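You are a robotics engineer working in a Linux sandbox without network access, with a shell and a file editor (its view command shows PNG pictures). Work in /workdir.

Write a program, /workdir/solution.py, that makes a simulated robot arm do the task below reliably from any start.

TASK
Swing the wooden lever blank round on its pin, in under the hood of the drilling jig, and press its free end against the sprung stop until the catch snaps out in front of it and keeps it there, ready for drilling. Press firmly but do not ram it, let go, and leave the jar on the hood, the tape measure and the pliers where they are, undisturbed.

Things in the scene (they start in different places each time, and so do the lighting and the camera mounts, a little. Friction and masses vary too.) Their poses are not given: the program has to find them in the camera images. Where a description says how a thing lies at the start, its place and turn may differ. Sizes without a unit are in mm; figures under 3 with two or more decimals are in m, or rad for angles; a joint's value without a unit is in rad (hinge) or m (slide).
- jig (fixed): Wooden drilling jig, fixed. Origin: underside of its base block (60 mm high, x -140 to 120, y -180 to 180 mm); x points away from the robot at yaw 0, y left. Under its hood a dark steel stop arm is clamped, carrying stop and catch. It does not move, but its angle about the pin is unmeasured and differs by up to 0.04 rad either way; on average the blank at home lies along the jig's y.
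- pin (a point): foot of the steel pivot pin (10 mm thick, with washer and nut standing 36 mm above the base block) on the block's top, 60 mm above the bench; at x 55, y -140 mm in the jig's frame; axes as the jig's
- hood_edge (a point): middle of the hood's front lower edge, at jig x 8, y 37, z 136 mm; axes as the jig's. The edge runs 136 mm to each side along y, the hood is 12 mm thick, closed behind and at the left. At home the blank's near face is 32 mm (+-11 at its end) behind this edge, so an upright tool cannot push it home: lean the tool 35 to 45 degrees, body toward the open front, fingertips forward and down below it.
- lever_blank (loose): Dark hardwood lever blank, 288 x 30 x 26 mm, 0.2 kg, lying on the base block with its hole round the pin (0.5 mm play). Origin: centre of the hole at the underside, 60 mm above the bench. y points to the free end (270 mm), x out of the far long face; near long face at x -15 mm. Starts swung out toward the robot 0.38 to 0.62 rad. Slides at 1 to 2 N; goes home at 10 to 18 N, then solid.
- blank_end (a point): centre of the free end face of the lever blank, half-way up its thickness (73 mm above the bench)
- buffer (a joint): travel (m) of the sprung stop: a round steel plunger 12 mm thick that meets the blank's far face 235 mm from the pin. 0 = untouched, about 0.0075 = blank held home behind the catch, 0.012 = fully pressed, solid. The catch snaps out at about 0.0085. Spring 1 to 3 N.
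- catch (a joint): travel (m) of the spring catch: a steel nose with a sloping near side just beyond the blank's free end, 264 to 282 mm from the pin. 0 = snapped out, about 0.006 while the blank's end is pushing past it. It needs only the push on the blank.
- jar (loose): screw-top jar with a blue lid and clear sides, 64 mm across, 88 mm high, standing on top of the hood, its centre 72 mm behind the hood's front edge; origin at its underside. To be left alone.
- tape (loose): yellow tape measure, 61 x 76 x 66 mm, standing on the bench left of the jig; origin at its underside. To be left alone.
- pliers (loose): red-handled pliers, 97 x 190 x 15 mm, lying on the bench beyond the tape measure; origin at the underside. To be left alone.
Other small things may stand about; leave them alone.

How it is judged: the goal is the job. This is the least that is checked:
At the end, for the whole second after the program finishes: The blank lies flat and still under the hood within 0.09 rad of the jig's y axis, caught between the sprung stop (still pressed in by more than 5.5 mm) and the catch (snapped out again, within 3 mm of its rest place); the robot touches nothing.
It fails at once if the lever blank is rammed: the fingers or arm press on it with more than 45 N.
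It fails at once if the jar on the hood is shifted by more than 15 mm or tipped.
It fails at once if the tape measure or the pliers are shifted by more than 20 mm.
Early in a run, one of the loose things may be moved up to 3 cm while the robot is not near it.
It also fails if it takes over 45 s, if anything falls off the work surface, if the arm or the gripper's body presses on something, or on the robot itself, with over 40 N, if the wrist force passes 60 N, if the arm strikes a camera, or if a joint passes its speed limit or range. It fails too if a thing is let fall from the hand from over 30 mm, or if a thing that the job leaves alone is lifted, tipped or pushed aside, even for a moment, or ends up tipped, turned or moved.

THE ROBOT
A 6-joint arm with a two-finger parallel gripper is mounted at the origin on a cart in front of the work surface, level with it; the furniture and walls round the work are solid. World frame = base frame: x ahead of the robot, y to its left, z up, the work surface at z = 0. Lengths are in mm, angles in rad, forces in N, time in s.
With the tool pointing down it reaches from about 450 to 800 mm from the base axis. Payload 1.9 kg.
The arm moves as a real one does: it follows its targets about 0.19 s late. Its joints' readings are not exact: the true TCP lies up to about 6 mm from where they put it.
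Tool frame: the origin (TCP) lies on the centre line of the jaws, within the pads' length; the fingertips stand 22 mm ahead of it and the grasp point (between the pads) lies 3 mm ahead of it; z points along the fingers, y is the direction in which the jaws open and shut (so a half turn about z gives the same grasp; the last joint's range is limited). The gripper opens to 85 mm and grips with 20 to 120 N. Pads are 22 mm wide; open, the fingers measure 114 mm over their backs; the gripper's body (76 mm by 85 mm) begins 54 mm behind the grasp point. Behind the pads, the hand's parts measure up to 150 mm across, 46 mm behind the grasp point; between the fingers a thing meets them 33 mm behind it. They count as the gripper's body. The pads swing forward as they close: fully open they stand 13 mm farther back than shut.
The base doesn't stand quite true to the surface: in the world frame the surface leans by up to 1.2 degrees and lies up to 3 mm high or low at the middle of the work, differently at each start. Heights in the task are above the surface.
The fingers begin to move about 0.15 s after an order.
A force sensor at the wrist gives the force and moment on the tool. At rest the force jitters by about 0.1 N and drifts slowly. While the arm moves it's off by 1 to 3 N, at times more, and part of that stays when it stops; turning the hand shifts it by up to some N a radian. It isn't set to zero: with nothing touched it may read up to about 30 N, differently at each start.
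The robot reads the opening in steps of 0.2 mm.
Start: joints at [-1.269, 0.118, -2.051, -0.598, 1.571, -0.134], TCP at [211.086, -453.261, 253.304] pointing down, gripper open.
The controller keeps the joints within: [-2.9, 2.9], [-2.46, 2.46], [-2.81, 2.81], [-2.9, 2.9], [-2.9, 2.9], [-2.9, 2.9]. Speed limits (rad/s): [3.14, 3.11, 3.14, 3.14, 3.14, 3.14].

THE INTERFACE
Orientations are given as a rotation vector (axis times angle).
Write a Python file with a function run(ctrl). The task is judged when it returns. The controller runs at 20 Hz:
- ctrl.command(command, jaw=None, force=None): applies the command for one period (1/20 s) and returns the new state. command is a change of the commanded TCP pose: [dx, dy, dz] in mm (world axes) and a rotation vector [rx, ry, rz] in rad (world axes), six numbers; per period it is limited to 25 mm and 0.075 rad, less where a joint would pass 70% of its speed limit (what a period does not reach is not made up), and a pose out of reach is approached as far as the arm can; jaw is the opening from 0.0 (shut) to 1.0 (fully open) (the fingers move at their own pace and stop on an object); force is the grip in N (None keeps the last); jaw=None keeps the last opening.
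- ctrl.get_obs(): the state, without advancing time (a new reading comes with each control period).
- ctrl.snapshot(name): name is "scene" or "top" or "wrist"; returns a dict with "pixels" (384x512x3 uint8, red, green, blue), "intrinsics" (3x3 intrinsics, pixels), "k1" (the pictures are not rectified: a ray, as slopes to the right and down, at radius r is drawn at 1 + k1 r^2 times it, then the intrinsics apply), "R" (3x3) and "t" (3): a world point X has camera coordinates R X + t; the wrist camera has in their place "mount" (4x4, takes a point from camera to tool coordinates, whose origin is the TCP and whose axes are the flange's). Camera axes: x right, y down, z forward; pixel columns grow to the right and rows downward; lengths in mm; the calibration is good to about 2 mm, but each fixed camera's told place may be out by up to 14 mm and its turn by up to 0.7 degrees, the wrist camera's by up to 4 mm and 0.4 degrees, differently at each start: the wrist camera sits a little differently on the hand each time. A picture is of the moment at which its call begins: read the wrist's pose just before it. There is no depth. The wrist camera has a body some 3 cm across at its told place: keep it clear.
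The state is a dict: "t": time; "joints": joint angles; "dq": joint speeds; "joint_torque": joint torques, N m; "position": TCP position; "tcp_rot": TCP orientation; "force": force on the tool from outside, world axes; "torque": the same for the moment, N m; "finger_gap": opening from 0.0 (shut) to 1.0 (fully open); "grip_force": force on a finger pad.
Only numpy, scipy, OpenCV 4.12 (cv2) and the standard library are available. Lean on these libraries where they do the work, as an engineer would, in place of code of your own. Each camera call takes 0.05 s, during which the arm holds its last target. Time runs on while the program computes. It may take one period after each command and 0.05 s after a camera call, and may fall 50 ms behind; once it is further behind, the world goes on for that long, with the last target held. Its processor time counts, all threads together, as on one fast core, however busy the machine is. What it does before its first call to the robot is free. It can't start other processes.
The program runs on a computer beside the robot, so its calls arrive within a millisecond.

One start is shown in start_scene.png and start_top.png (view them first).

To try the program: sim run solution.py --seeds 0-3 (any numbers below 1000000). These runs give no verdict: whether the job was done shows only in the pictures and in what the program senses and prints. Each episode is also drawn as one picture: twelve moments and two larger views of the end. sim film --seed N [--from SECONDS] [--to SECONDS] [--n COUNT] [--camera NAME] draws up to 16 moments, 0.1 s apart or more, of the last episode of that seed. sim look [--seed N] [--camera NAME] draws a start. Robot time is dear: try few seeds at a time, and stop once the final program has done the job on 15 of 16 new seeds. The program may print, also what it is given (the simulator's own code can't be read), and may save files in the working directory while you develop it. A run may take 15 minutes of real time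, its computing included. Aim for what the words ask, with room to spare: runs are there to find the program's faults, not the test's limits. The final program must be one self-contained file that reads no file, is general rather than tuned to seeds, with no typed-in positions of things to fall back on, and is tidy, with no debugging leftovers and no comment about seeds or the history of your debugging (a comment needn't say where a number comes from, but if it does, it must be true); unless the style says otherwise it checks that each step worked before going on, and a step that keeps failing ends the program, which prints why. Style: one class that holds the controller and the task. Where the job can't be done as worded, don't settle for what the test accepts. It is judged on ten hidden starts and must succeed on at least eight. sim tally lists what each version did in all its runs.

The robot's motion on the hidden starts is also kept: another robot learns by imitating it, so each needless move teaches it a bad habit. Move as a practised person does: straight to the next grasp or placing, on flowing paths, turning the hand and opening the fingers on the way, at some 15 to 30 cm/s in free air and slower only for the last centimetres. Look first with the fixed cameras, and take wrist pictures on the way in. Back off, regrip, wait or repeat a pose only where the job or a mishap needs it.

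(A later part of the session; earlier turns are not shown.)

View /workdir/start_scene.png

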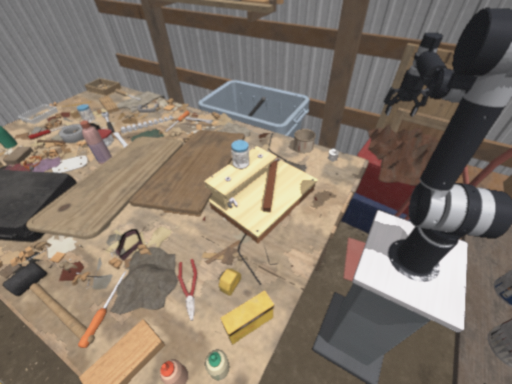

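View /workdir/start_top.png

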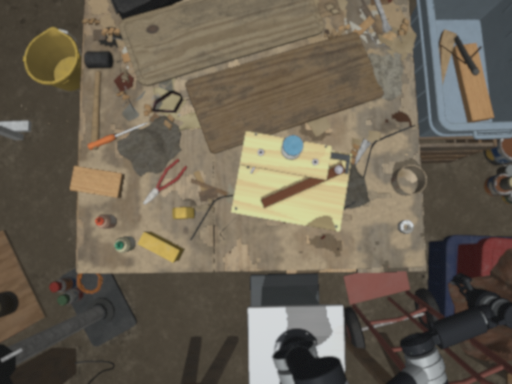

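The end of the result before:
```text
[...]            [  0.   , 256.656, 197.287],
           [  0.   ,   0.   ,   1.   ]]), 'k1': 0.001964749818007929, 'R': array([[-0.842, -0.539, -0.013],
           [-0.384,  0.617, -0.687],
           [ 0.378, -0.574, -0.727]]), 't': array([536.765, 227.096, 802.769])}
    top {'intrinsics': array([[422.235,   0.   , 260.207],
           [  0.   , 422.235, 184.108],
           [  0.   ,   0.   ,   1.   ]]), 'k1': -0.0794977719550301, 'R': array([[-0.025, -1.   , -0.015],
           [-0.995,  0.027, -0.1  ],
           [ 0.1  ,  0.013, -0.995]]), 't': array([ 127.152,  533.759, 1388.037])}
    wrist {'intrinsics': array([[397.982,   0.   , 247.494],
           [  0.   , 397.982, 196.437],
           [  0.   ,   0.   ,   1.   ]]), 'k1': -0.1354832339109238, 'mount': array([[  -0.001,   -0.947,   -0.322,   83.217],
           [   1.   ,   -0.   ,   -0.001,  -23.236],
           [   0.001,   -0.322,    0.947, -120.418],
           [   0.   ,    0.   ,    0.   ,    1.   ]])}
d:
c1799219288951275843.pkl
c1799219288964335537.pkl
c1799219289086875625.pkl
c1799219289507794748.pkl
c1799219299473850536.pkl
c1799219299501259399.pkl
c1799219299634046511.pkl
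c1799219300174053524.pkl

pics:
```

```bash
cd /workdir; cat > mont.py <<'E'
import pickle,glob,cv2,numpy as np
D=[pickle.load(open(f,'rb')) for f in sorted(glob.glob('d/c*.pkl'))]
T=[cv2.resize(d['top']['pixels'][90:270,180:420,::-1],None,fx=2,fy=2,interpolation=cv2.INTER_CUBIC) for d in D]
S=[cv2.resize(d['scene']['pixels'][100:280,150:390,::-1],None,fx=2,fy=2,interpolation=cv2.INTER_CUBIC) for d in D]
cv2.imwrite('z.png',cv2.vconcat([cv2.hconcat(T[:4]),cv2.hconcat(T[4:]),cv2.hconcat(S[:4]),cv2.hconcat(S[4:])]))
cv2.imwrite('w.png',D[0]['wrist']['pixels'][:,:,::-1])
E
python3 mont.py; ls pics
```

View /workdir/z.png

View /workdir/w.png

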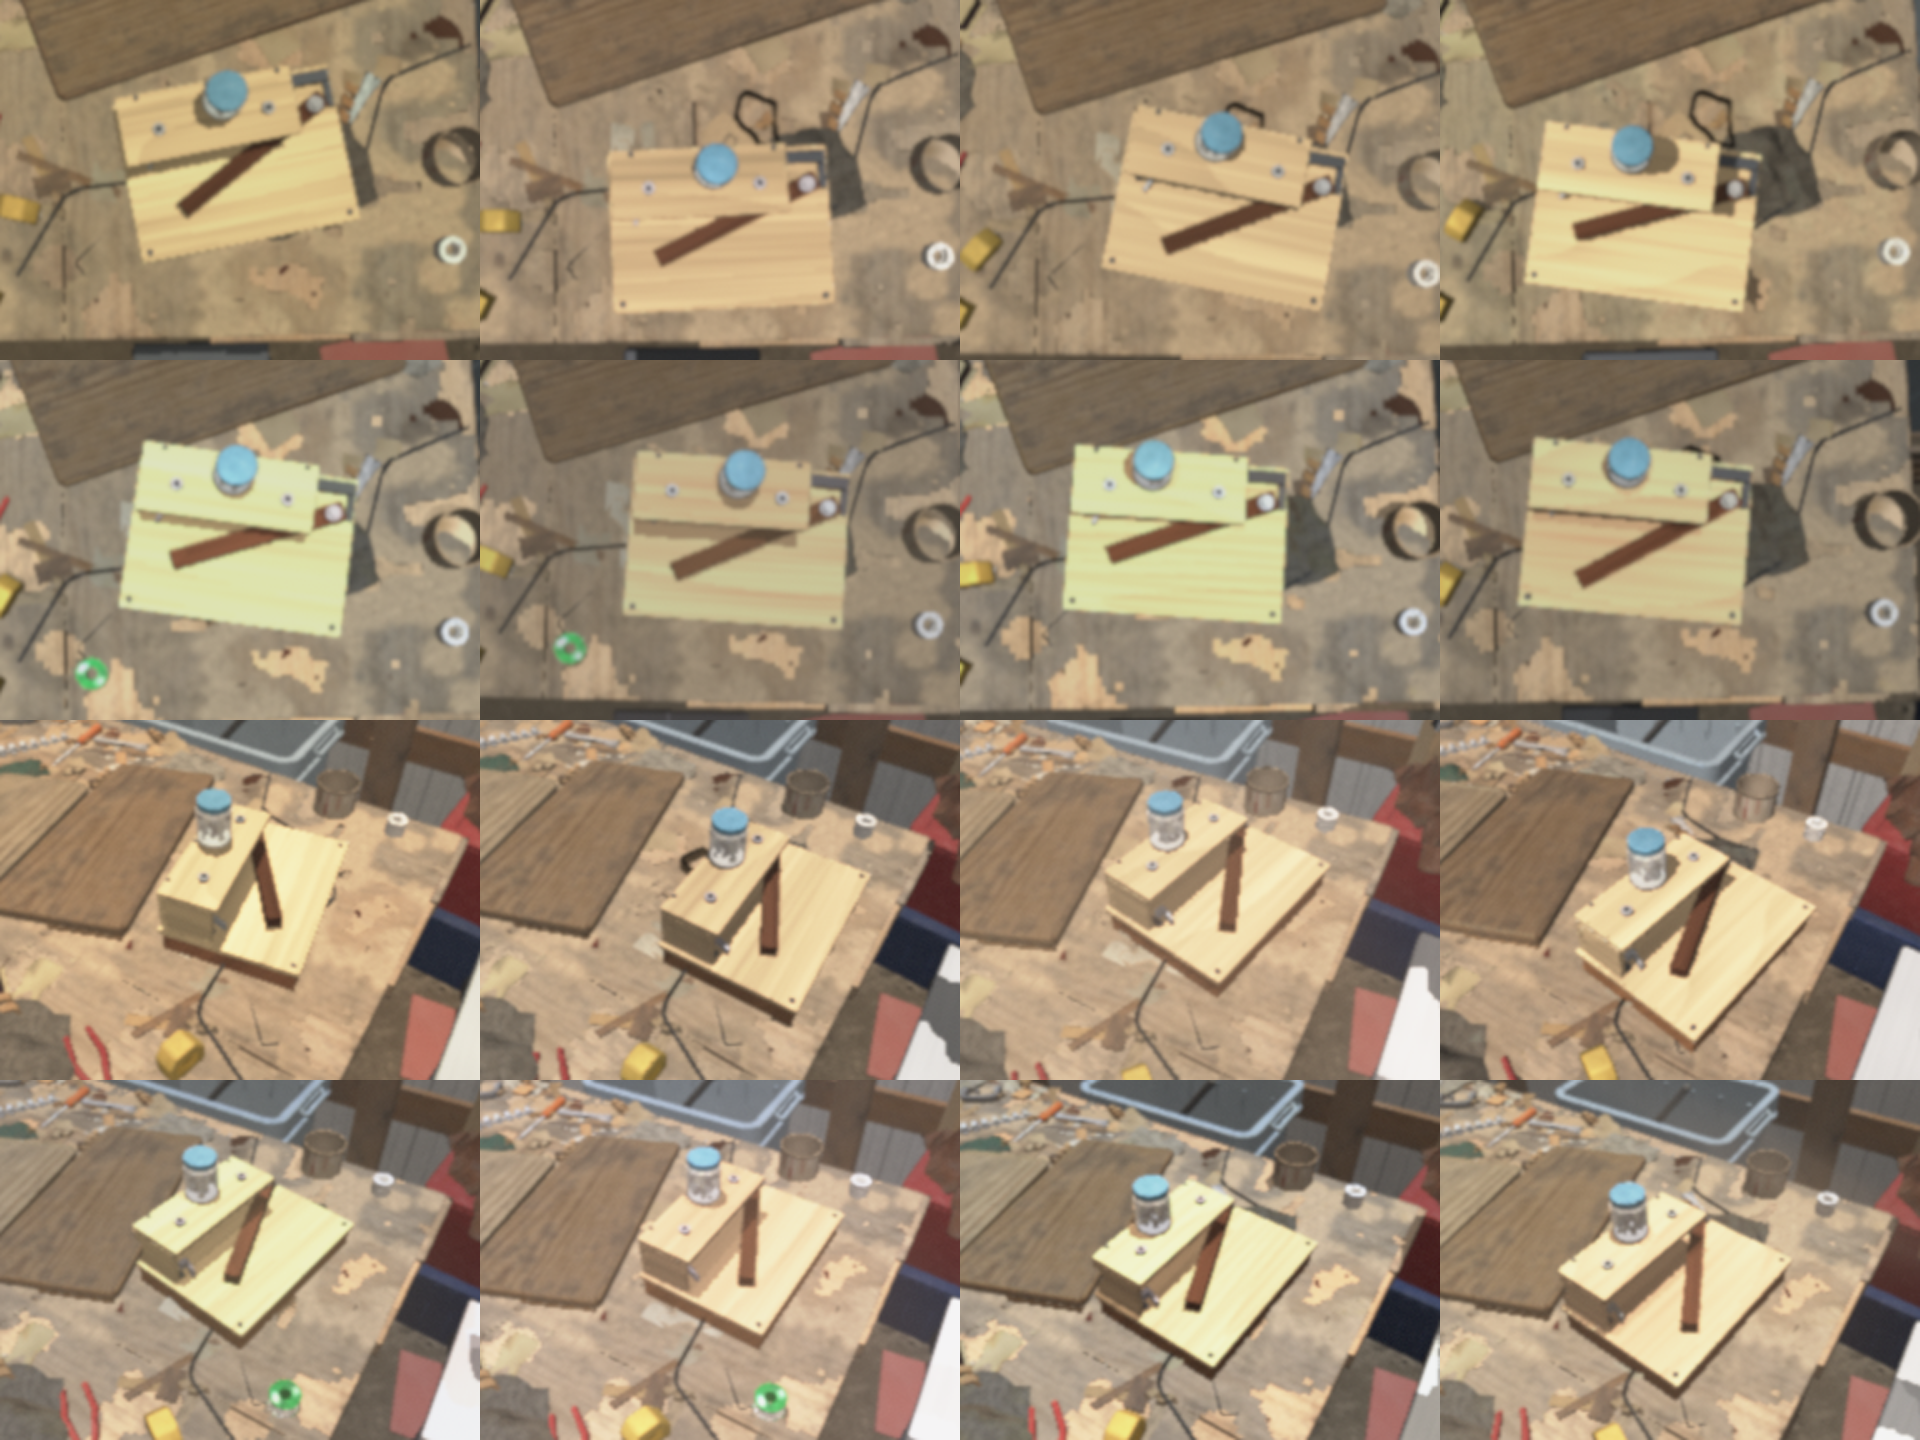

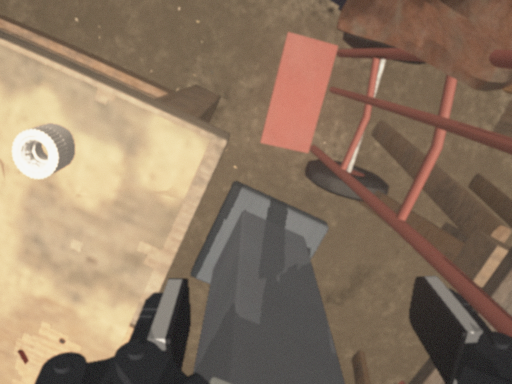

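```bash
cd /workdir; cat > v0.py <<'E'
import pickle,glob,cv2,numpy as np,time
def project(cam,X):
    c=X@cam['R'].T+cam['t']; s=c[...,:2]/c[...,2:]
    s=s*(1+cam['k1']*(s*s).sum(-1,keepdims=True)); K=cam['intrinsics']
    return s*[K[0,0],K[1,1]]+K[:2,2]
def Rz(a): return np.array([[np.cos(a),-np.sin(a),0],[np.sin(a),np.cos(a),0],[0,0,1]])
def sample(img,uv): return cv2.remap(img,uv.astype(np.float32),None,cv2.INTER_LINEAR)
def coarse(cam):
    p=cam['pixels'].astype(np.float32); g=np.log(p[...,0]+p[...,1]+20)
    S=4.;N=240;c0=np.array([600,0.])
    ax=(np.arange(N)-N/2)*S
    X,Y=np.meshgrid(ax+c0[0],ax+c0[1],indexing='ij')
    pl=[sample(g,project(cam,np.dstack([X,Y,X*0+z]))) for z in (60,148)]
    best=(-1e9,)
    for yaw in np.arange(-.6,.61,.03):
        M=cv2.getRotationMatrix2D((N/2,N/2),-np.degrees(yaw),1)
        a,b=[cv2.warpAffine(q,M,(N,N),borderMode=cv2.BORDER_REPLICATE) for q in pl]
        sc=0
        for im,axis,sg,pos,lo,hi in ((a,0,1,-140,-180,180),(a,1,1,-180,-140,40),(a,1,-1,180,-140,0),(b,0,-1,120,-99,173),(b,1,-1,173,8,120)):
            gr=np.clip(sg*(np.roll(im,-1,axis)-np.roll(im,1,axis)),-.2,.2)
            n=int((hi-lo)/S); m=-int(round((hi+lo)/2/S)); k=-int(round(pos/S))
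            sc=sc+np.roll(cv2.boxFilter(gr,-1,(n,1) if axis==0 else (1,n),normalize=False),(k,m) if axis==0 else (m,k),(0,1))
        i,j=np.unravel_index(sc.argmax(),sc.shape)
        if sc[i,j]>best[0]: best=(sc[i,j],yaw,c0+Rz(yaw)[:2,:2]@[ax[i],ax[j]])
    return best
if __name__=='__main__':
    out=[]
    for f in sorted(glob.glob('d/c*.pkl')):
        cam=pickle.load(open(f,'rb'))['top'];t=time.time()
        s,yaw,c=coarse(cam);print(s,yaw,c,time.time()-t)
        X,Y=np.meshgrid(np.arange(200,-200,-1.),np.arange(230,-230,-1.),indexing='ij')
        row=[]
        for z in (60,148):
            im=sample(cam['pixels'][:,:,::-1].copy(),project(cam,np.dstack([X,Y,X*0+z])@Rz(yaw).T+[*c,0]))
            if z==60: cv2.rectangle(im,(50,80),(410,340),(0,0,255))
            else: cv2.rectangle(im,(230-173,80),(230+99,192),(0,0,255))
            row.append(im)
        out.append(cv2.hconcat(row))
    cv2.imwrite('z.png',cv2.vconcat([cv2.hconcat(out[i:i+2]) for i in range(0,8,2)]))
E
python3 v0.py
```

View /workdir/z.png

```text
40.660255 0.18000000000000071 [554.56252264   3.92882308] 0.10256791114807129
34.486088 0.06000000000000061 [464.72443862 -16.1407092 ] 0.07972073554992676
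36.507397 -0.20999999999999963 [521.82014341 -40.59445804] 0.07697510719299316
43.226997 -0.1799999999999996 [491.60307799  52.25042869] 0.08181023597717285
46.10411 -0.1799999999999996 [560.2849173  -17.16718398] 0.08491635322570801
45.99167 -0.02999999999999947 [546.46363223 -50.41683574] 0.0781404972076416
46.695637 -0.08999999999999952 [557.61613653  19.88989989] 0.11583638191223145
46.86393 -0.08999999999999952 [551.08657146  36.54417201] 0.10016465187072754
```

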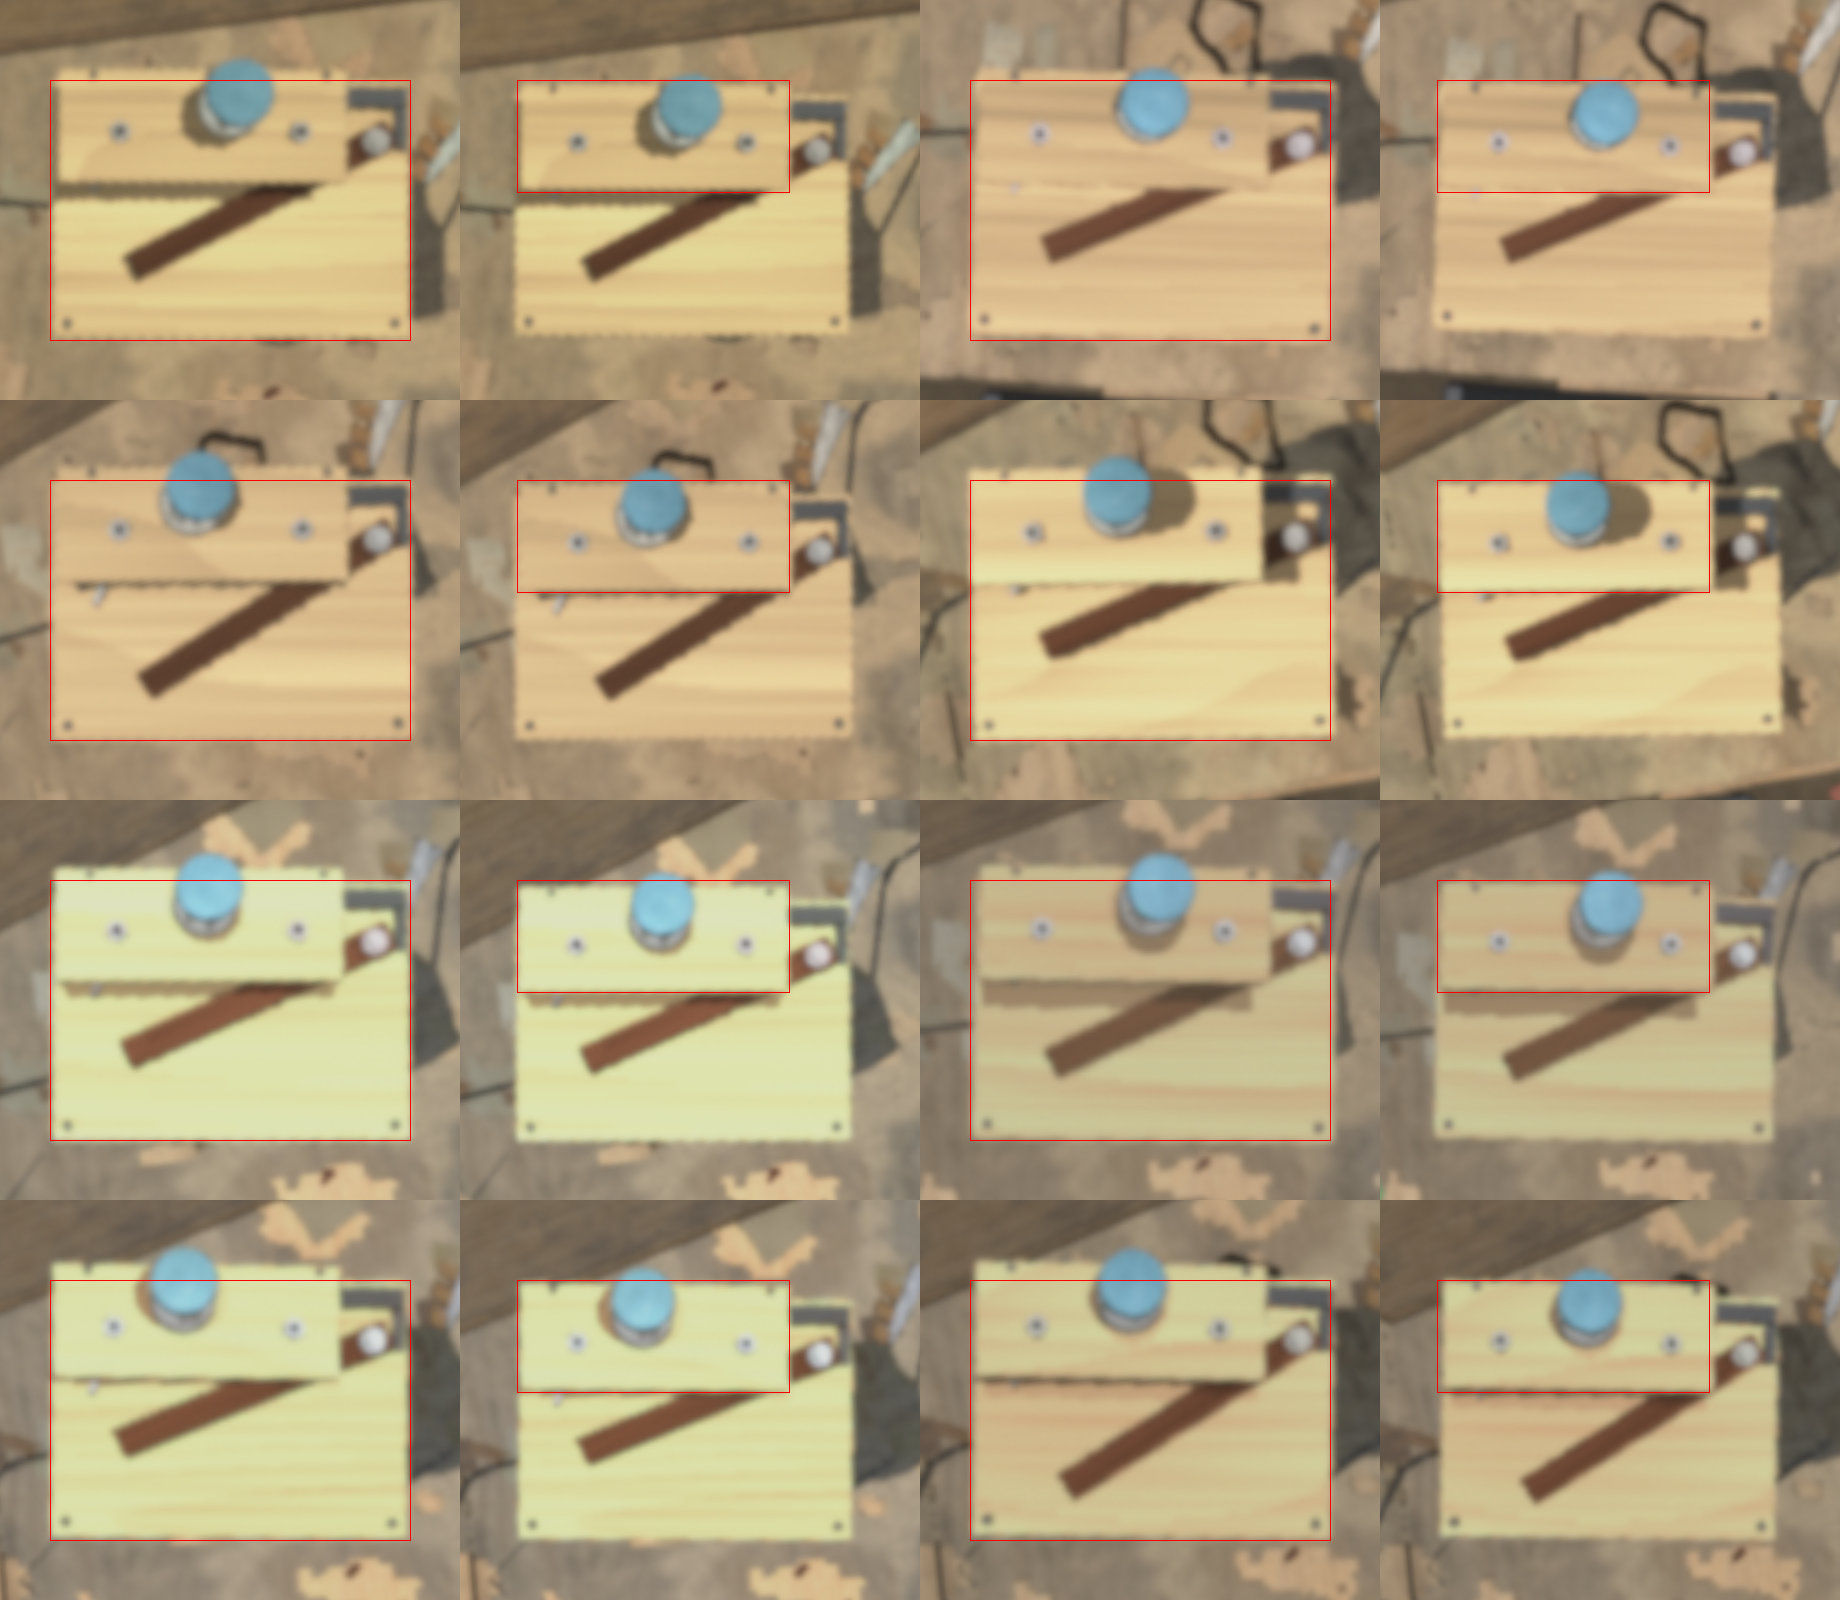

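```bash
cd /workdir; python3 - <<'E'
src=open('v0.py').read().split("if __name__")[0]
src+='''
from scipy.spatial.transform import Rotation as Rot, Slerp
def toolR(yaw,a):
    s,c=np.sin(a),np.cos(a)
    return Rz(yaw)@np.array([[c,0,s],[0,-1,0],[s,0,-c]])
def run(ctrl):
    top=ctrl.snapshot('top'); s,yaw,c=coarse(top)
    o=ctrl.get_obs(); p=o['position'].copy(); R=Rot.from_rotvec(o['tcp_rot'])
    J=lambda v: Rz(yaw)@np.array(v,float)+[*c,0]
    P=np.array([p,J([-220,-200,330]),J([-170,40,300]),J([-110,40,125])])
    sl=Slerp([0,1],Rot.concatenate([R,Rot.from_matrix(toolR(yaw+.15,.55))]))
    log=[];pics=[]
    def go(q,Q):
        nonlocal p,R
        o=ctrl.command(np.r_[q-p,(Q*R.inv()).as_rotvec()],jaw=0.); p,R=q,Q
        log.append((o,q,Q.as_rotvec()))
    def pic():
        o=ctrl.get_obs(); pics.append((o,ctrl.snapshot('wrist')))
    N=70
    for i in range(1,N+1):
        u=i/N;u=u*u*(3-2*u)
        go(np.array([(1-u)**3,3*u*(1-u)**2,3*u*u*(1-u),u**3])@P,sl(min(1,u*1.15)))
        if i>=28 and i%6==4: pic()
    for i in range(12): go(p,R)
    pic()
    pickle.dump(dict(top=top,yaw=yaw,c=c,log=log,pics=pics),open('/workdir/d/e%d_%d.pkl'%tuple(c),'wb'))
    print(yaw,c,log[-1])
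'''
open('ex.py','w').write(src)
E
sim run ex.py --seeds 0-2; ls d pics
```

```text
seed 0: ran (5.9 s)
  peaks (forces smoothed over 0.04 s; joint_speed as a share of its limit): {'wrist_N': 0.68, 'joint_speed': 0.51}
  printed:
    -0.20999999999999963 [521.82014341 -40.59445804] ({'t': 4.55, 'joints': array([-0.11814769,  0.96056695, -2.68256411, -2.60057173,  1.59700517,
           -0.05029492]), 'dq': array([ 0.0002156 ,  0.00300918,  0.0012215 , -0.00087671, -0.0006997 ,
            0.00090412]), 'joint_torque': array([  5.45171818, -12.98357672,   2.54587875,  -6.98253913,
            -0.89534443,   0.69368437]), 'position': array([444.72046579,  19.8194111 , 147.4923104 ]), 'tcp_rot': array([ 3.01309286, -0.09157283,  0.81565464]), 'force': array([  0.19349301,  10.64677373, -25.72512658]), 'torque': array([0.1179042 , 0.85910161, 0.20301637]), 'grip_force': 0.0, 'finger_gap': 0.0}, array([422.57513878,  21.45736754, 125.        ]), array([ 3.00661579, -0.09022554,  0.84831248]))
seed 1: ran (5.9 s)
  peaks (forces smoothed over 0.04 s; joint_speed as a share of its limit): {'wrist_N': 0.61, 'joint_speed': 0.51}
  printed:
    0.18000000000000071 [554.56252264   3.92882308] ({'t': 4.55, 'joints': array([-0.2275617 ,  1.03942742, -2.67997156, -2.62651688,  1.85082455,
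           -0.48923936]), 'dq': array([-0.00031083,  0.00293478,  0.00183105,  0.0004464 , -0.00115893,
            0.00084251]), 'joint_torque': array([  5.67740837, -13.34791339,   1.92038255,  -7.01430989,
            -0.68107876,   0.70089775]), 'position': array([444.84042484,  22.75434264, 127.7722328 ]), 'tcp_rot': array([-2.90095309, -0.48352317, -0.81584381]), 'force': array([ 0.68131528, -6.14781289, -3.46001403]), 'torque': array([-0.09471779,  0.39748554, -0.09122572]), 'grip_force': 0.0, 'finger_gap': 0.0}, array([439.17853349,  23.58931772, 125.        ]), array([-2.90065515, -0.4829993 , -0.81841584]))
seed 2: ran (5.9 s)
  peaks (forces smoothed over 0.04 s; joint_speed as a share of its limit): {'wrist_N': 0.76, 'joint_speed': 0.5}
  printed:
    -0.1799999999999996 [491.60307799  52.25042869] ({'t': 4.55, 'joints': array([ 0.17969404,  0.83568825, -2.72818497, -2.49692228,  1.4561212 ,
            0.18250875]), 'dq': array([-0.00661201,  0.0035368 ,  0.00147703, -0.00063856, -0.00079725,
            0.00049853]), 'joint_torque': array([ -5.9100338 , -11.77208956,   3.41280389,  -7.00265911,
            -0.997675  ,  -0.68976689]), 'position': array([415.05318691, 119.86980056, 166.23751652]), 'tcp_rot': array([ 3.01861937, -0.04884747,  0.79548439]), 'force': array([ -1.17695172,  -2.79169956, -18.38909997]), 'torque': array([ 0.31376197,  0.22561823, -0.00376252]), 'grip_force': 0.0, 'finger_gap': 0.0}, array([390.54145472, 111.29742947, 125.        ]), array([ 3.01539365, -0.0452343 ,  0.85078914]))
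seed 0 drawn, picture: /workdir/pics/film_11_0.png
seed 1 drawn, picture: /workdir/pics/film_11_1.png
seed 2 drawn, picture: /workdir/pics/film_11_2.png
3 run
d:
c1799219288951275843.pkl
c1799219288964335537.pkl
c1799219289086875625.pkl
c1799219289507794748.pkl
c1799219299473850536.pkl
c1799219299501259399.pkl
c1799219299634046511.pkl
c1799219300174053524.pkl
e491_52.pkl
e521_-40.pkl
e554_3.pkl

pics:
film_11_0.png
film_11_1.png
film_11_2.png
```

View /workdir/pics/film_11_2.png

```bash
cd /workdir; cat > kin.py <<'E'
import pickle,glob,numpy as np,cv2
from scipy.spatial.transform import Rotation as Rot
from scipy.optimize import least_squares
np.set_printoptions(precision=3,suppress=True,linewidth=160)
E=[pickle.load(open(f,'rb')) for f in sorted(glob.glob('d/e*.pkl'))]
L=[l for e in E for l in e['log']]
q=np.array([l[0]['joints'] for l in L]);p=np.array([l[0]['position'] for l in L]);R=Rot.from_rotvec([l[0]['tcp_rot'] for l in L])
for l in E[0]['log'][::3]: print(l[0]['t'],l[0]['joints'],l[0]['position'],l[1],l[0]['force'])
# product of exponentials about first pose
def fk(x,q):
    R=Rot.identity(len(q));p=np.zeros((len(q),3))
    ax=[[0,0,1],[0,1,0],[0,-1,0],[0,1,0],x[21:24],x[24:27]]
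    for i in range(6):
        p=p+R.apply(x[3*i:3*i+3]); a=np.array(ax[i],float);R=R*Rot.from_rotvec(q[:,i:i+1]*a/np.linalg.norm(a))
    return p+R.apply(x[18:21]),R*Rot.from_rotvec(x[27:30])
best=None
rng=np.random.default_rng(0)
for k in range(12):
    x0=np.r_[np.zeros(21),rng.normal(size=9)]
    def res(x):
        P,Q=fk(x,q[::2]);return np.r_[(P-p[::2]).ravel(),300*(Q*R[::2].inv()).as_rotvec().ravel(),1e-3*x[:21]]
    s=least_squares(res,x0,max_nfev=60)
    if best is None or s.cost<best.cost: best=s
print(best.cost);x=best.x;print(x[:21].reshape(-1,3),x[21:].reshape(-1,3),Rot.from_rotvec(x[27:]).as_matrix())
rows=[cv2.hconcat([c['pixels'][:,:,::-1] for o,c in e['pics']][i:i+4]) for e in E[:2] for i in (0,5)]
cv2.imwrite('z.png',cv2.vconcat(rows))
E
python3 kin.py
```

View /workdir/z.png

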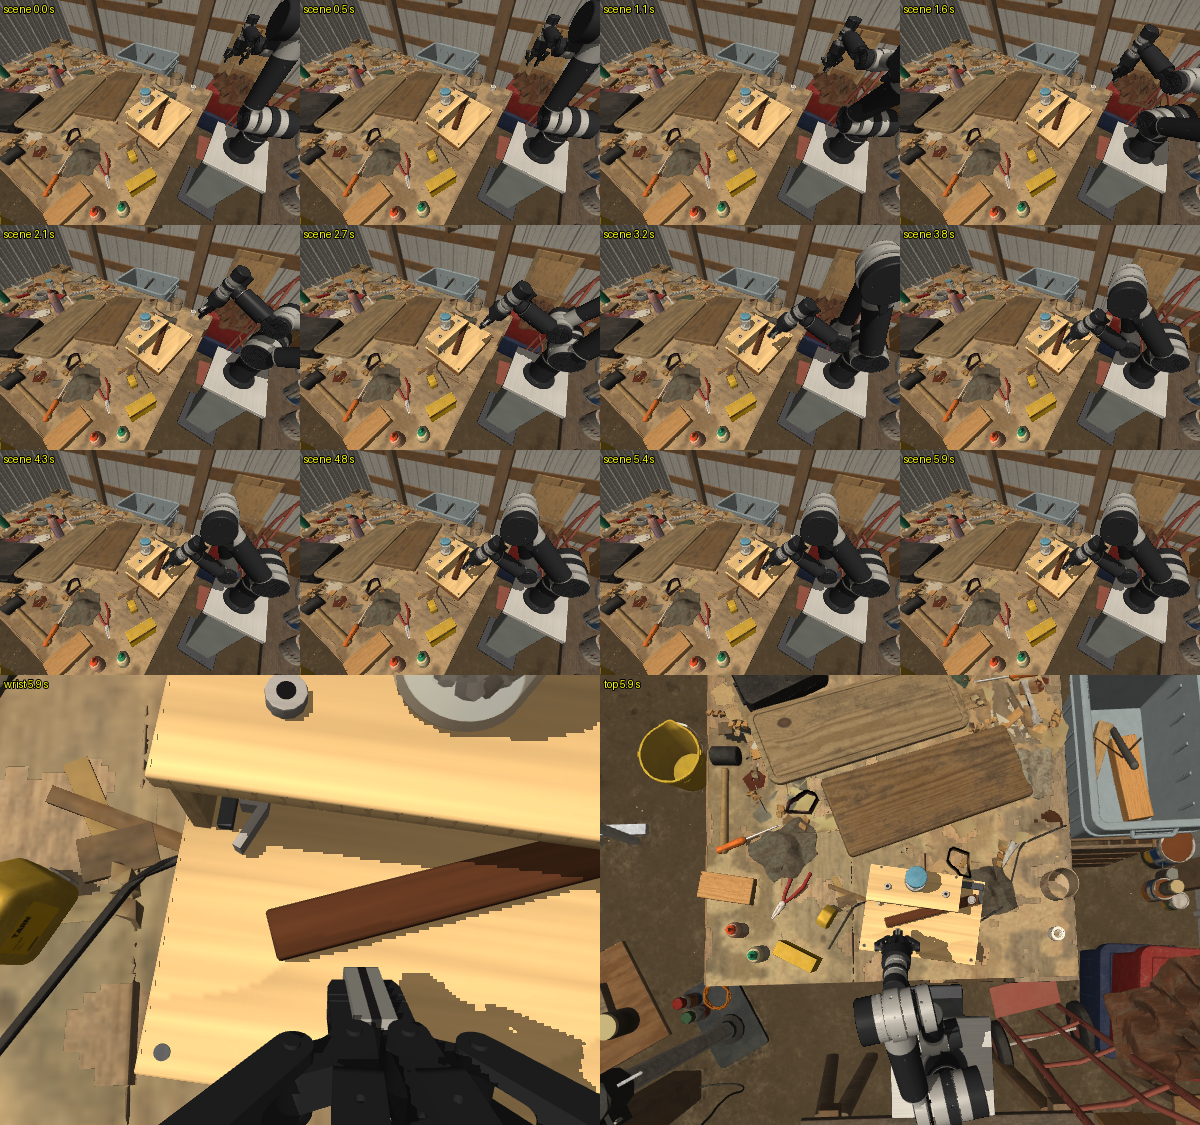

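```text
0.1 [-1.269  0.118 -2.051 -0.598  1.571 -0.134] [ 211.018 -453.038  252.782] [ 211.073 -452.401  252.92 ] [ -0.464  -4.987 -19.337]
0.25 [-1.269  0.116 -2.053 -0.598  1.571 -0.134] [ 210.848 -452.502  253.002] [ 211.84  -443.232  254.934] [ -0.265  -5.727 -18.839]
0.4 [-1.266  0.093 -2.076 -0.6    1.573 -0.139] [ 210.498 -444.077  254.296] [ 213.55  -424.097  259.013] [ -1.144  -5.363 -20.32 ]
0.55 [-1.254  0.043 -2.122 -0.606  1.581 -0.148] [ 212.604 -426.797  258.72 ] [ 216.301 -396.351  264.619] [  0.021  -4.841 -18.63 ]
0.7 [-1.235 -0.03  -2.185 -0.609  1.591 -0.16 ] [ 215.406 -401.368  264.22 ] [ 220.228 -361.477  271.11 ] [  0.82   -4.976 -18.605]
0.85 [-1.207 -0.126 -2.259 -0.609  1.605 -0.173] [ 219.629 -369.319  271.68 ] [ 225.465 -321.044  277.79 ] [ -0.306  -5.338 -19.125]
1.0 [-1.167 -0.243 -2.338 -0.594  1.62  -0.181] [ 225.08  -330.905  279.139] [ 232.107 -276.66   283.951] [ -0.253  -4.364 -17.691]
1.15 [-1.111 -0.374 -2.413 -0.565  1.636 -0.183] [ 231.807 -287.72   285.62 ] [ 240.19  -229.936  288.909] [ -0.768  -5.79  -17.093]
1.3 [-1.035 -0.512 -2.48  -0.526  1.651 -0.171] [ 240.012 -241.871  290.972] [ 249.674 -182.436  292.042] [ -0.007  -6.822 -19.548]
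1.45 [-0.934 -0.643 -2.539 -0.493  1.66  -0.137] [ 249.628 -194.992  294.489] [ 260.435 -135.637  292.822] [ -0.186  -3.697 -20.921]
1.65 [-0.786 -0.765 -2.601 -0.482  1.662 -0.072] [ 261.421 -141.114  294.889] [272.275 -90.883 290.839] [ -0.963  -4.301 -18.708]
1.8 [-0.646 -0.813 -2.651 -0.523  1.652 -0.001] [ 272.175 -101.057  292.301] [284.926 -49.34  285.834] [ -0.984  -3.737 -19.132]
2.0 [-0.458 -0.811 -2.718 -0.65   1.623  0.094] [285.772 -54.558 288.332] [298.069 -11.958 277.71 ] [ -2.592  -2.687 -18.833]
2.15 [-0.313 -0.733 -2.773 -0.824  1.592  0.162] [298.014 -21.698 282.983] [311.356  20.56  266.55 ] [ -1.182  -3.877 -19.472]
2.35 [-0.149 -0.581 -2.805 -1.04   1.55   0.227] [314.252  16.237 279.642] [324.434  47.792 252.625] [ -0.944  -2.681 -18.444]
2.5 [-0.044 -0.428 -2.81  -1.224  1.52   0.254] [330.322  41.912 279.448] [336.961  69.6   236.391] [ -1.071  -3.596 -18.398]
2.7 [ 0.055 -0.206 -2.811 -1.471  1.49   0.262] [350.577  70.017 272.058] [348.63   86.139 218.485] [ -1.772  -3.551 -18.726]
2.85 [ 0.107 -0.014 -2.811 -1.69   1.475  0.247] [366.552  87.387 263.267] [359.18   97.833 199.706] [ -1.999  -2.313 -18.426]
3.05 [ 0.148  0.239 -2.811 -1.968  1.466  0.209] [382.66  103.566 244.658] [368.405 105.344 180.987] [ -1.045  -4.14  -17.849]
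3.2 [ 0.166  0.412 -2.81  -2.148  1.463  0.19 ] [390.025 110.964 227.104] [376.153 109.517 163.361] [ -2.015  -3.446 -18.264]
3.4 [ 0.177  0.574 -2.792 -2.294  1.459  0.186] [398.534 116.592 207.183] [382.317 111.302 147.913] [ -1.34   -2.977 -18.084]
3.55 [ 0.18   0.667 -2.774 -2.373  1.458  0.186] [404.287 118.668 194.212] [386.819 111.66  135.723] [ -0.708  -2.552 -18.439]
3.75 [ 0.181  0.756 -2.754 -2.441  1.458  0.186] [409.386 119.675 179.812] [389.591 111.449 127.798] [ -1.568  -2.728 -18.076]
3.9 [ 0.181  0.8   -2.742 -2.473  1.458  0.184] [412.079 120.167 172.658] [390.541 111.297 125.   ] [ -1.518  -2.567 -18.154]
4.1 [ 0.181  0.828 -2.731 -2.492  1.457  0.183] [414.208 120.326 167.528] [390.541 111.297 125.   ] [ -1.167  -3.108 -18.545]
4.25 [ 0.181  0.833 -2.729 -2.496  1.457  0.183] [414.701 120.318 166.788] [390.541 111.297 125.   ] [ -1.278  -2.908 -18.395]
4.4 [ 0.181  0.835 -2.729 -2.497  1.456  0.183] [414.879 120.299 166.447] [390.541 111.297 125.   ] [ -1.327  -2.902 -18.46 ]
4.55 [ 0.18   0.836 -2.728 -2.497  1.456  0.183] [415.053 119.87  166.238] [390.541 111.297 125.   ] [ -1.177  -2.792 -18.389]
0.14533963778812908
[[   0.001    0.001  131.786]
 [   0.004   16.705  131.786]
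 [   0.001   16.705  357.047]
 [  -0.      16.705  290.146]
 [  -0.004   16.705  106.879]
 [  -0.    -100.773  106.879]
 [  -0.    -100.773    0.002]] [[-0.     0.    19.145]
 [ 0.    -0.657  0.   ]
 [ 1.209 -1.209  1.209]] [[-0. -1.  0.]
 [ 0. -0. -1.]
 [ 1. -0.  0.]]
```

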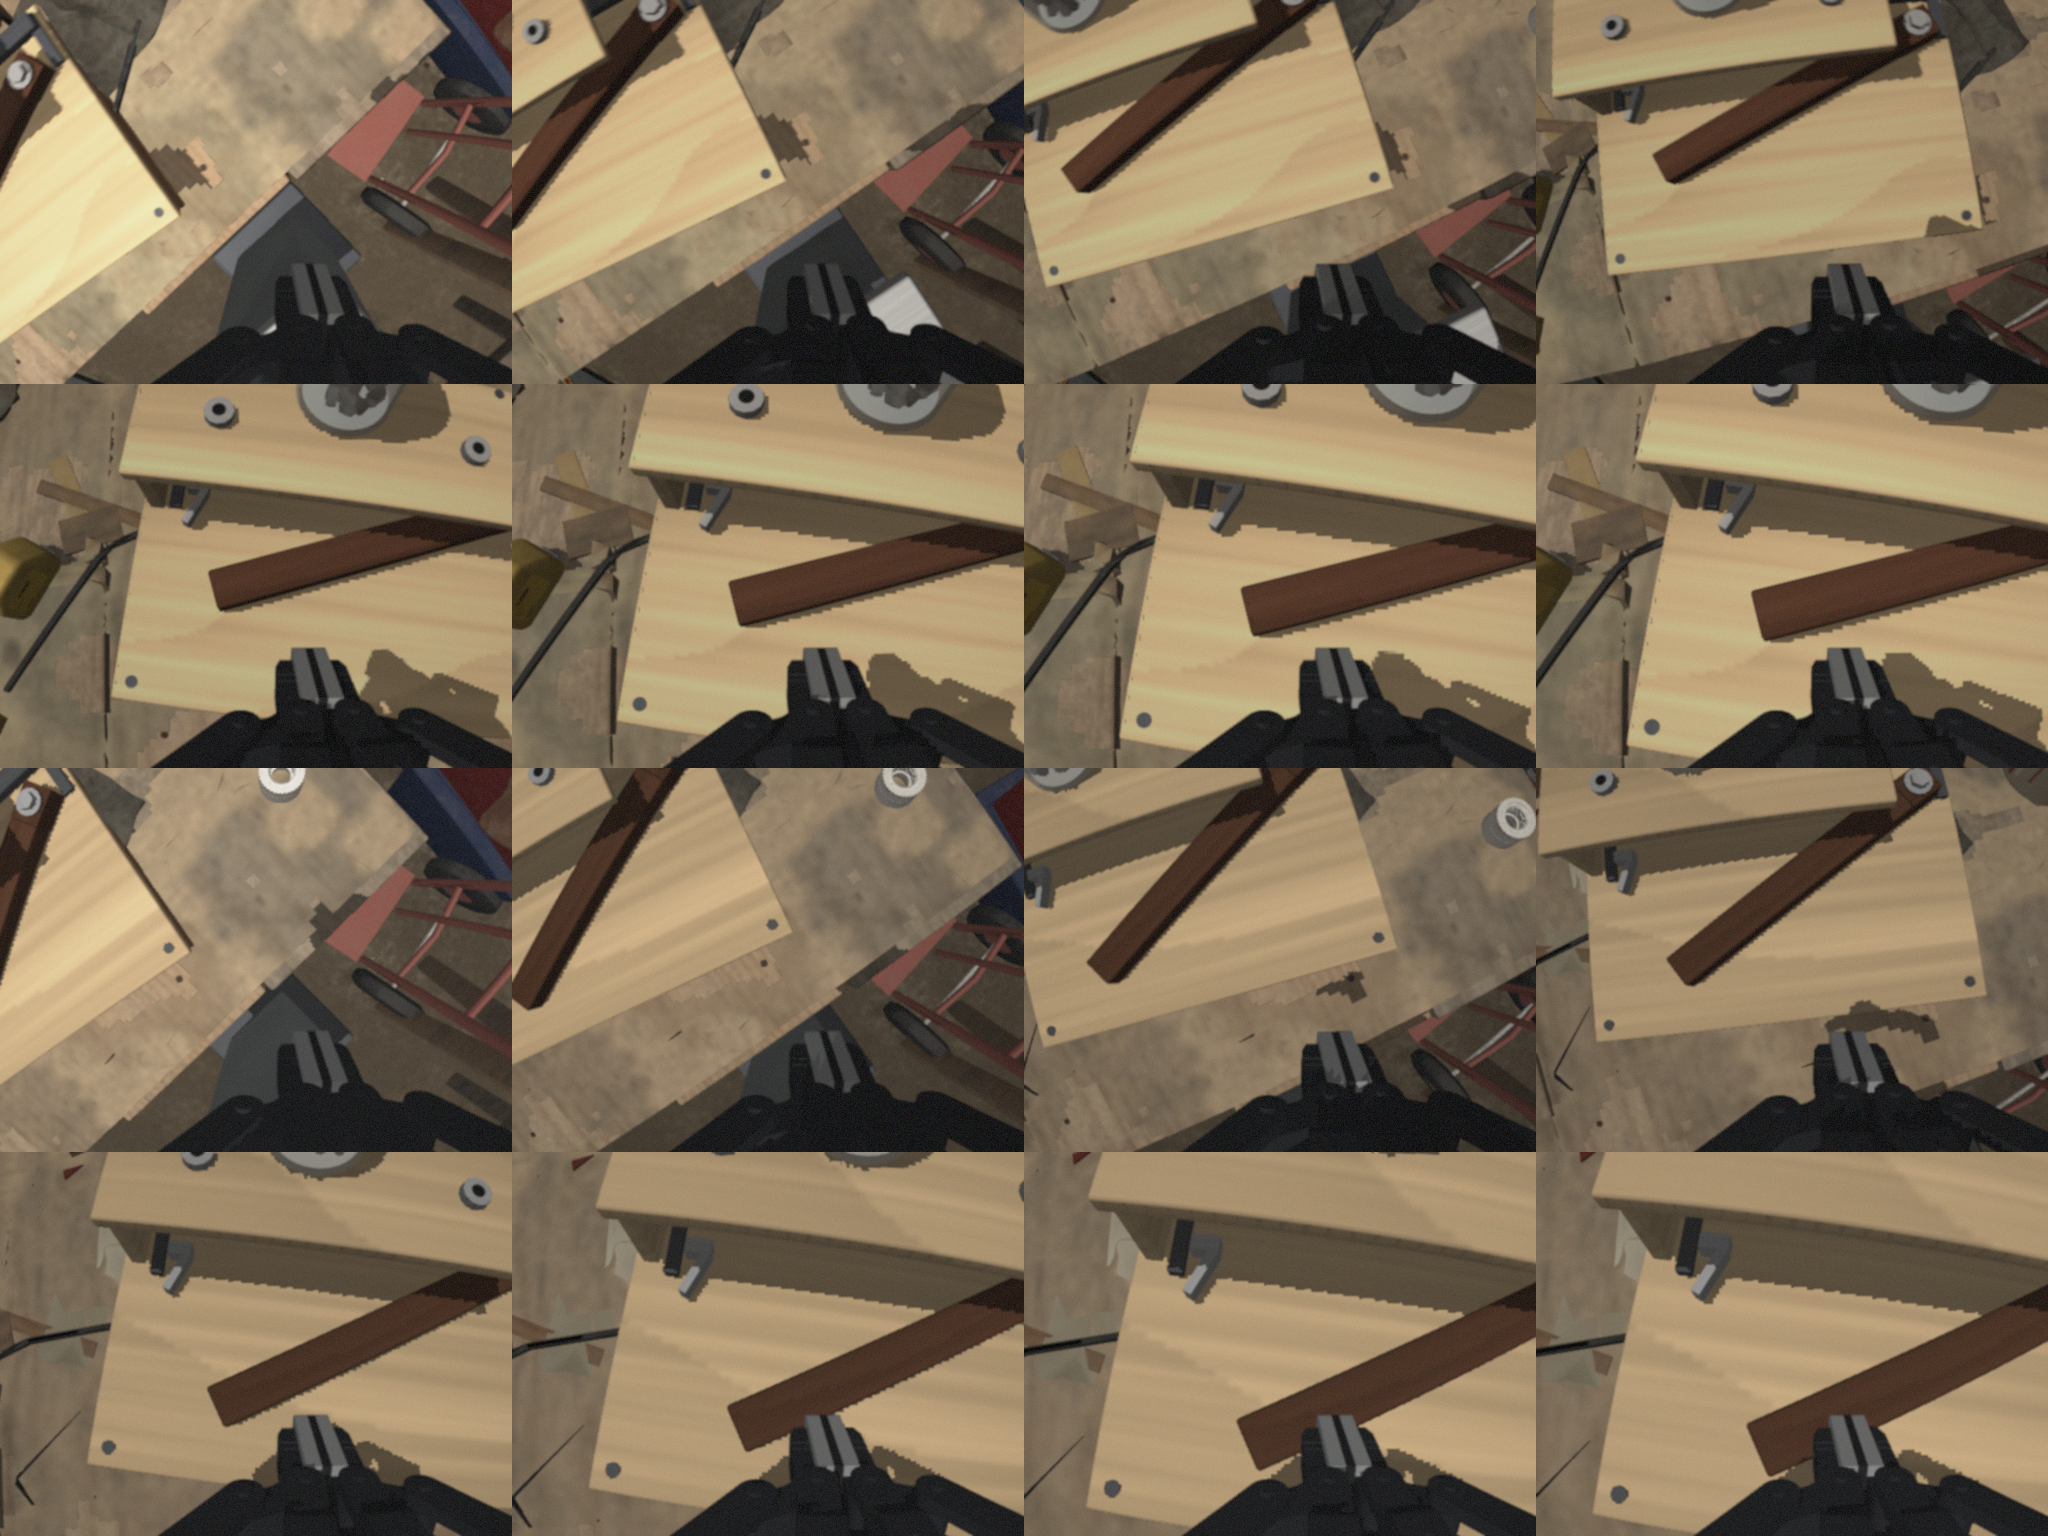

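```bash
cd /workdir; cat > reach.py <<'E'
import numpy as np
from v0 import Rz
def toolR(yaw,a):
    s,c=np.sin(a),np.cos(a)
    return Rz(yaw)@np.array([[c,0,s],[0,-1,0],[s,0,-c]])
def ik(p,R):
    z=R[:,2];W=p-201.55*z;q1=np.arctan2(W[1],W[0])-np.arcsin(66.82/np.hypot(*W[:2]))
    W=Rz(-q1)@W;z=Rz(-q1)@z;th=np.arctan2(-z[2],z[0])
    r,h=W[0]-213.76*np.sin(th),W[2]-213.76*np.cos(th)-263.57
    q3=-np.arccos(np.clip((r*r+h*h-357.05**2-290.15**2)/(2*357.05*290.15),-1,1))
    q2=np.arctan2(r,h)-np.arctan2(290.15*np.sin(-q3),357.05+290.15*np.cos(q3))
    return np.array([q1,q2,q3,th-q2+q3,r,h+263.57])
np.set_printoptions(precision=2,suppress=True,linewidth=160)
if __name__=='__main__':
  for X,Y,yaw in((460,-20,.05),(480,0,0),(480,50,.2),(480,-50,-.2),(480,50,-.2),(520,0,0),(570,0,0)):
    print(X,Y,yaw)
    for x,y in((-105,15),(-80,30),(-50,45),(-20,58),(0,62),(20,65),(32,65),(45,65)):
        ok=[]
        for a in range(-15,51):
            R=toolR(yaw,np.radians(a));p=Rz(yaw)@[x,y,72]+[X,Y,0]-22*R[:,2];q=ik(p,R)
            if q[2]>-2.74 and q[3]>-2.87: ok.append((a,q))
        print('  ',x,ok[-1] if ok else None)
E
python3 reach.py; sim film --seed 2 --from 3 --to 4.5 --n 2 --camera side
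```

```text
460 -20 0.05
   -105 (-2, array([ -0.21,   0.4 ,  -2.73,  -1.52, 142.45, 302.62]))
   -80 (3, array([ -0.17,   0.52,  -2.73,  -1.73, 147.34, 284.32]))
   -50 (13, array([ -0.13,   0.82,  -2.74,  -2.21, 143.4 , 242.49]))
   -20 (29, array([ -0.11,   1.27,  -2.66,  -2.85, 136.06, 164.88]))
   0 (33, array([ -0.09,   1.3 ,  -2.57,  -2.87, 150.71, 143.9 ]))
   20 (36, array([ -0.08,   1.3 ,  -2.49,  -2.85, 167.81, 127.91]))
   32 (38, array([ -0.08,   1.31,  -2.44,  -2.84, 178.14, 117.23]))
   45 (41, array([ -0.08,   1.34,  -2.38,  -2.86, 189.26, 101.12]))
480 0 0
   -105 (3, array([ -0.14,   0.53,  -2.74,  -1.75, 143.94, 284.17]))
   -80 (10, array([ -0.1 ,   0.73,  -2.74,  -2.06, 145.67, 255.22]))
   -50 (28, array([ -0.07,   1.26,  -2.68,  -2.86, 132.44, 169.21]))
   -20 (34, array([ -0.03,   1.3 ,  -2.55,  -2.87, 156.11, 137.83]))
   0 (37, array([ -0.01,   1.31,  -2.46,  -2.85, 173.84, 121.9 ]))
   20 (41, array([ -0.01,   1.34,  -2.37,  -2.85, 191.67, 100.48]))
   32 (43, array([ -0.01,   1.35,  -2.31,  -2.85, 202.87,  89.71]))
   45 (46, array([ -0.  ,   1.38,  -2.24,  -2.86, 215.37,  73.53]))
480 50 0.2
   -105 (3, array([ -0.07,   0.52,  -2.73,  -1.74, 145.36, 284.46]))
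   -80 (10, array([ -0.03,   0.72,  -2.74,  -2.06, 145.02, 255.99]))
   -50 (27, array([ -0.01,   1.24,  -2.7 ,  -2.83, 130.71, 175.82]))
   -20 (33, array([  0.04,   1.29,  -2.57,  -2.86, 152.17, 144.17]))
   0 (37, array([  0.05,   1.32,  -2.48,  -2.87, 168.27, 122.81]))
   20 (40, array([  0.06,   1.33,  -2.4 ,  -2.85, 186.48, 106.6 ]))
   32 (43, array([  0.07,   1.36,  -2.33,  -2.87, 197.14,  90.42]))
   45 (45, array([  0.07,   1.37,  -2.27,  -2.86, 209.83,  79.58]))
480 -50 -0.2
   -105 (4, array([ -0.22,   0.55,  -2.73,  -1.79, 145.56, 280.1 ]))
   -80 (13, array([ -0.17,   0.82,  -2.74,  -2.21, 143.74, 241.75]))
   -50 (30, array([ -0.12,   1.28,  -2.64,  -2.87, 139.37, 158.95]))
   -20 (36, array([ -0.09,   1.31,  -2.5 ,  -2.86, 165.28, 127.73]))
   0 (40, array([ -0.08,   1.34,  -2.4 ,  -2.87, 183.06, 106.44]))
   20 (44, array([ -0.07,   1.37,  -2.31,  -2.87, 202.02,  84.94]))
   32 (46, array([ -0.08,   1.38,  -2.25,  -2.86, 213.58,  74.1 ]))
   45 (48, array([ -0.08,   1.4 ,  -2.19,  -2.85, 226.49,  63.26]))
480 50 -0.2
   -105 (7, array([  0.07,   0.63,  -2.73,  -1.91, 146.45, 268.75]))
   -80 (28, array([  0.16,   1.26,  -2.7 ,  -2.85, 127.82, 174.09]))
   -50 (35, array([  0.19,   1.3 ,  -2.55,  -2.86, 153.79, 139.03]))
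   -20 (42, array([  0.22,   1.35,  -2.4 ,  -2.87, 182.96, 102.31]))
   0 (46, array([  0.22,   1.38,  -2.29,  -2.87, 202.41,  80.37]))
   20 (50, array([  0.22,   1.42,  -2.19,  -2.86, 222.95,  58.15]))
   32 (50, array([  0.2 ,   1.4 ,  -2.16,  -2.82, 233.55,  57.75]))
   45 (50, array([  0.19,   1.39,  -2.13,  -2.78, 245.1 ,  57.36]))
520 0 0
   -105 (16, array([ -0.15,   0.91,  -2.74,  -2.35, 141.68, 228.56]))
   -80 (29, array([ -0.11,   1.26,  -2.65,  -2.84, 138.97, 164.38]))
   -50 (35, array([ -0.06,   1.3 ,  -2.52,  -2.85, 162.97, 132.68]))
   -20 (41, array([ -0.03,   1.34,  -2.37,  -2.86, 190.43, 100.5 ]))
   0 (45, array([ -0.01,   1.38,  -2.27,  -2.86, 209.91,  78.93]))
   20 (49, array([ -0.  ,   1.41,  -2.16,  -2.86, 230.72,  57.34]))
   32 (50, array([ -0.  ,   1.41,  -2.12,  -2.83, 243.03,  51.95]))
   45 (50, array([ -0.  ,   1.4 ,  -2.08,  -2.78, 256.04,  51.95]))
570 0 0
   -105 (34, array([ -0.15,   1.3 ,  -2.55,  -2.86, 155.83, 138.77]))
   -80 (38, array([ -0.11,   1.31,  -2.44,  -2.84, 178.48, 117.01]))
   -50 (44, array([ -0.06,   1.36,  -2.29,  -2.85, 207.45,  84.46]))
   -20 (50, array([ -0.02,   1.41,  -2.13,  -2.84, 239.87,  51.96]))
   0 (50, array([ -0.01,   1.39,  -2.07,  -2.76, 260.56,  51.95]))
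   20 (50, array([ -0.  ,   1.37,  -2.01,  -2.68, 281.06,  51.95]))
   32 (50, array([ -0.  ,   1.36,  -1.97,  -2.64, 293.07,  51.95]))
   45 (50, array([ -0.  ,   1.36,  -1.93,  -2.59, 306.08,  51.95]))
refused: cameras: scene, top, wrist
```

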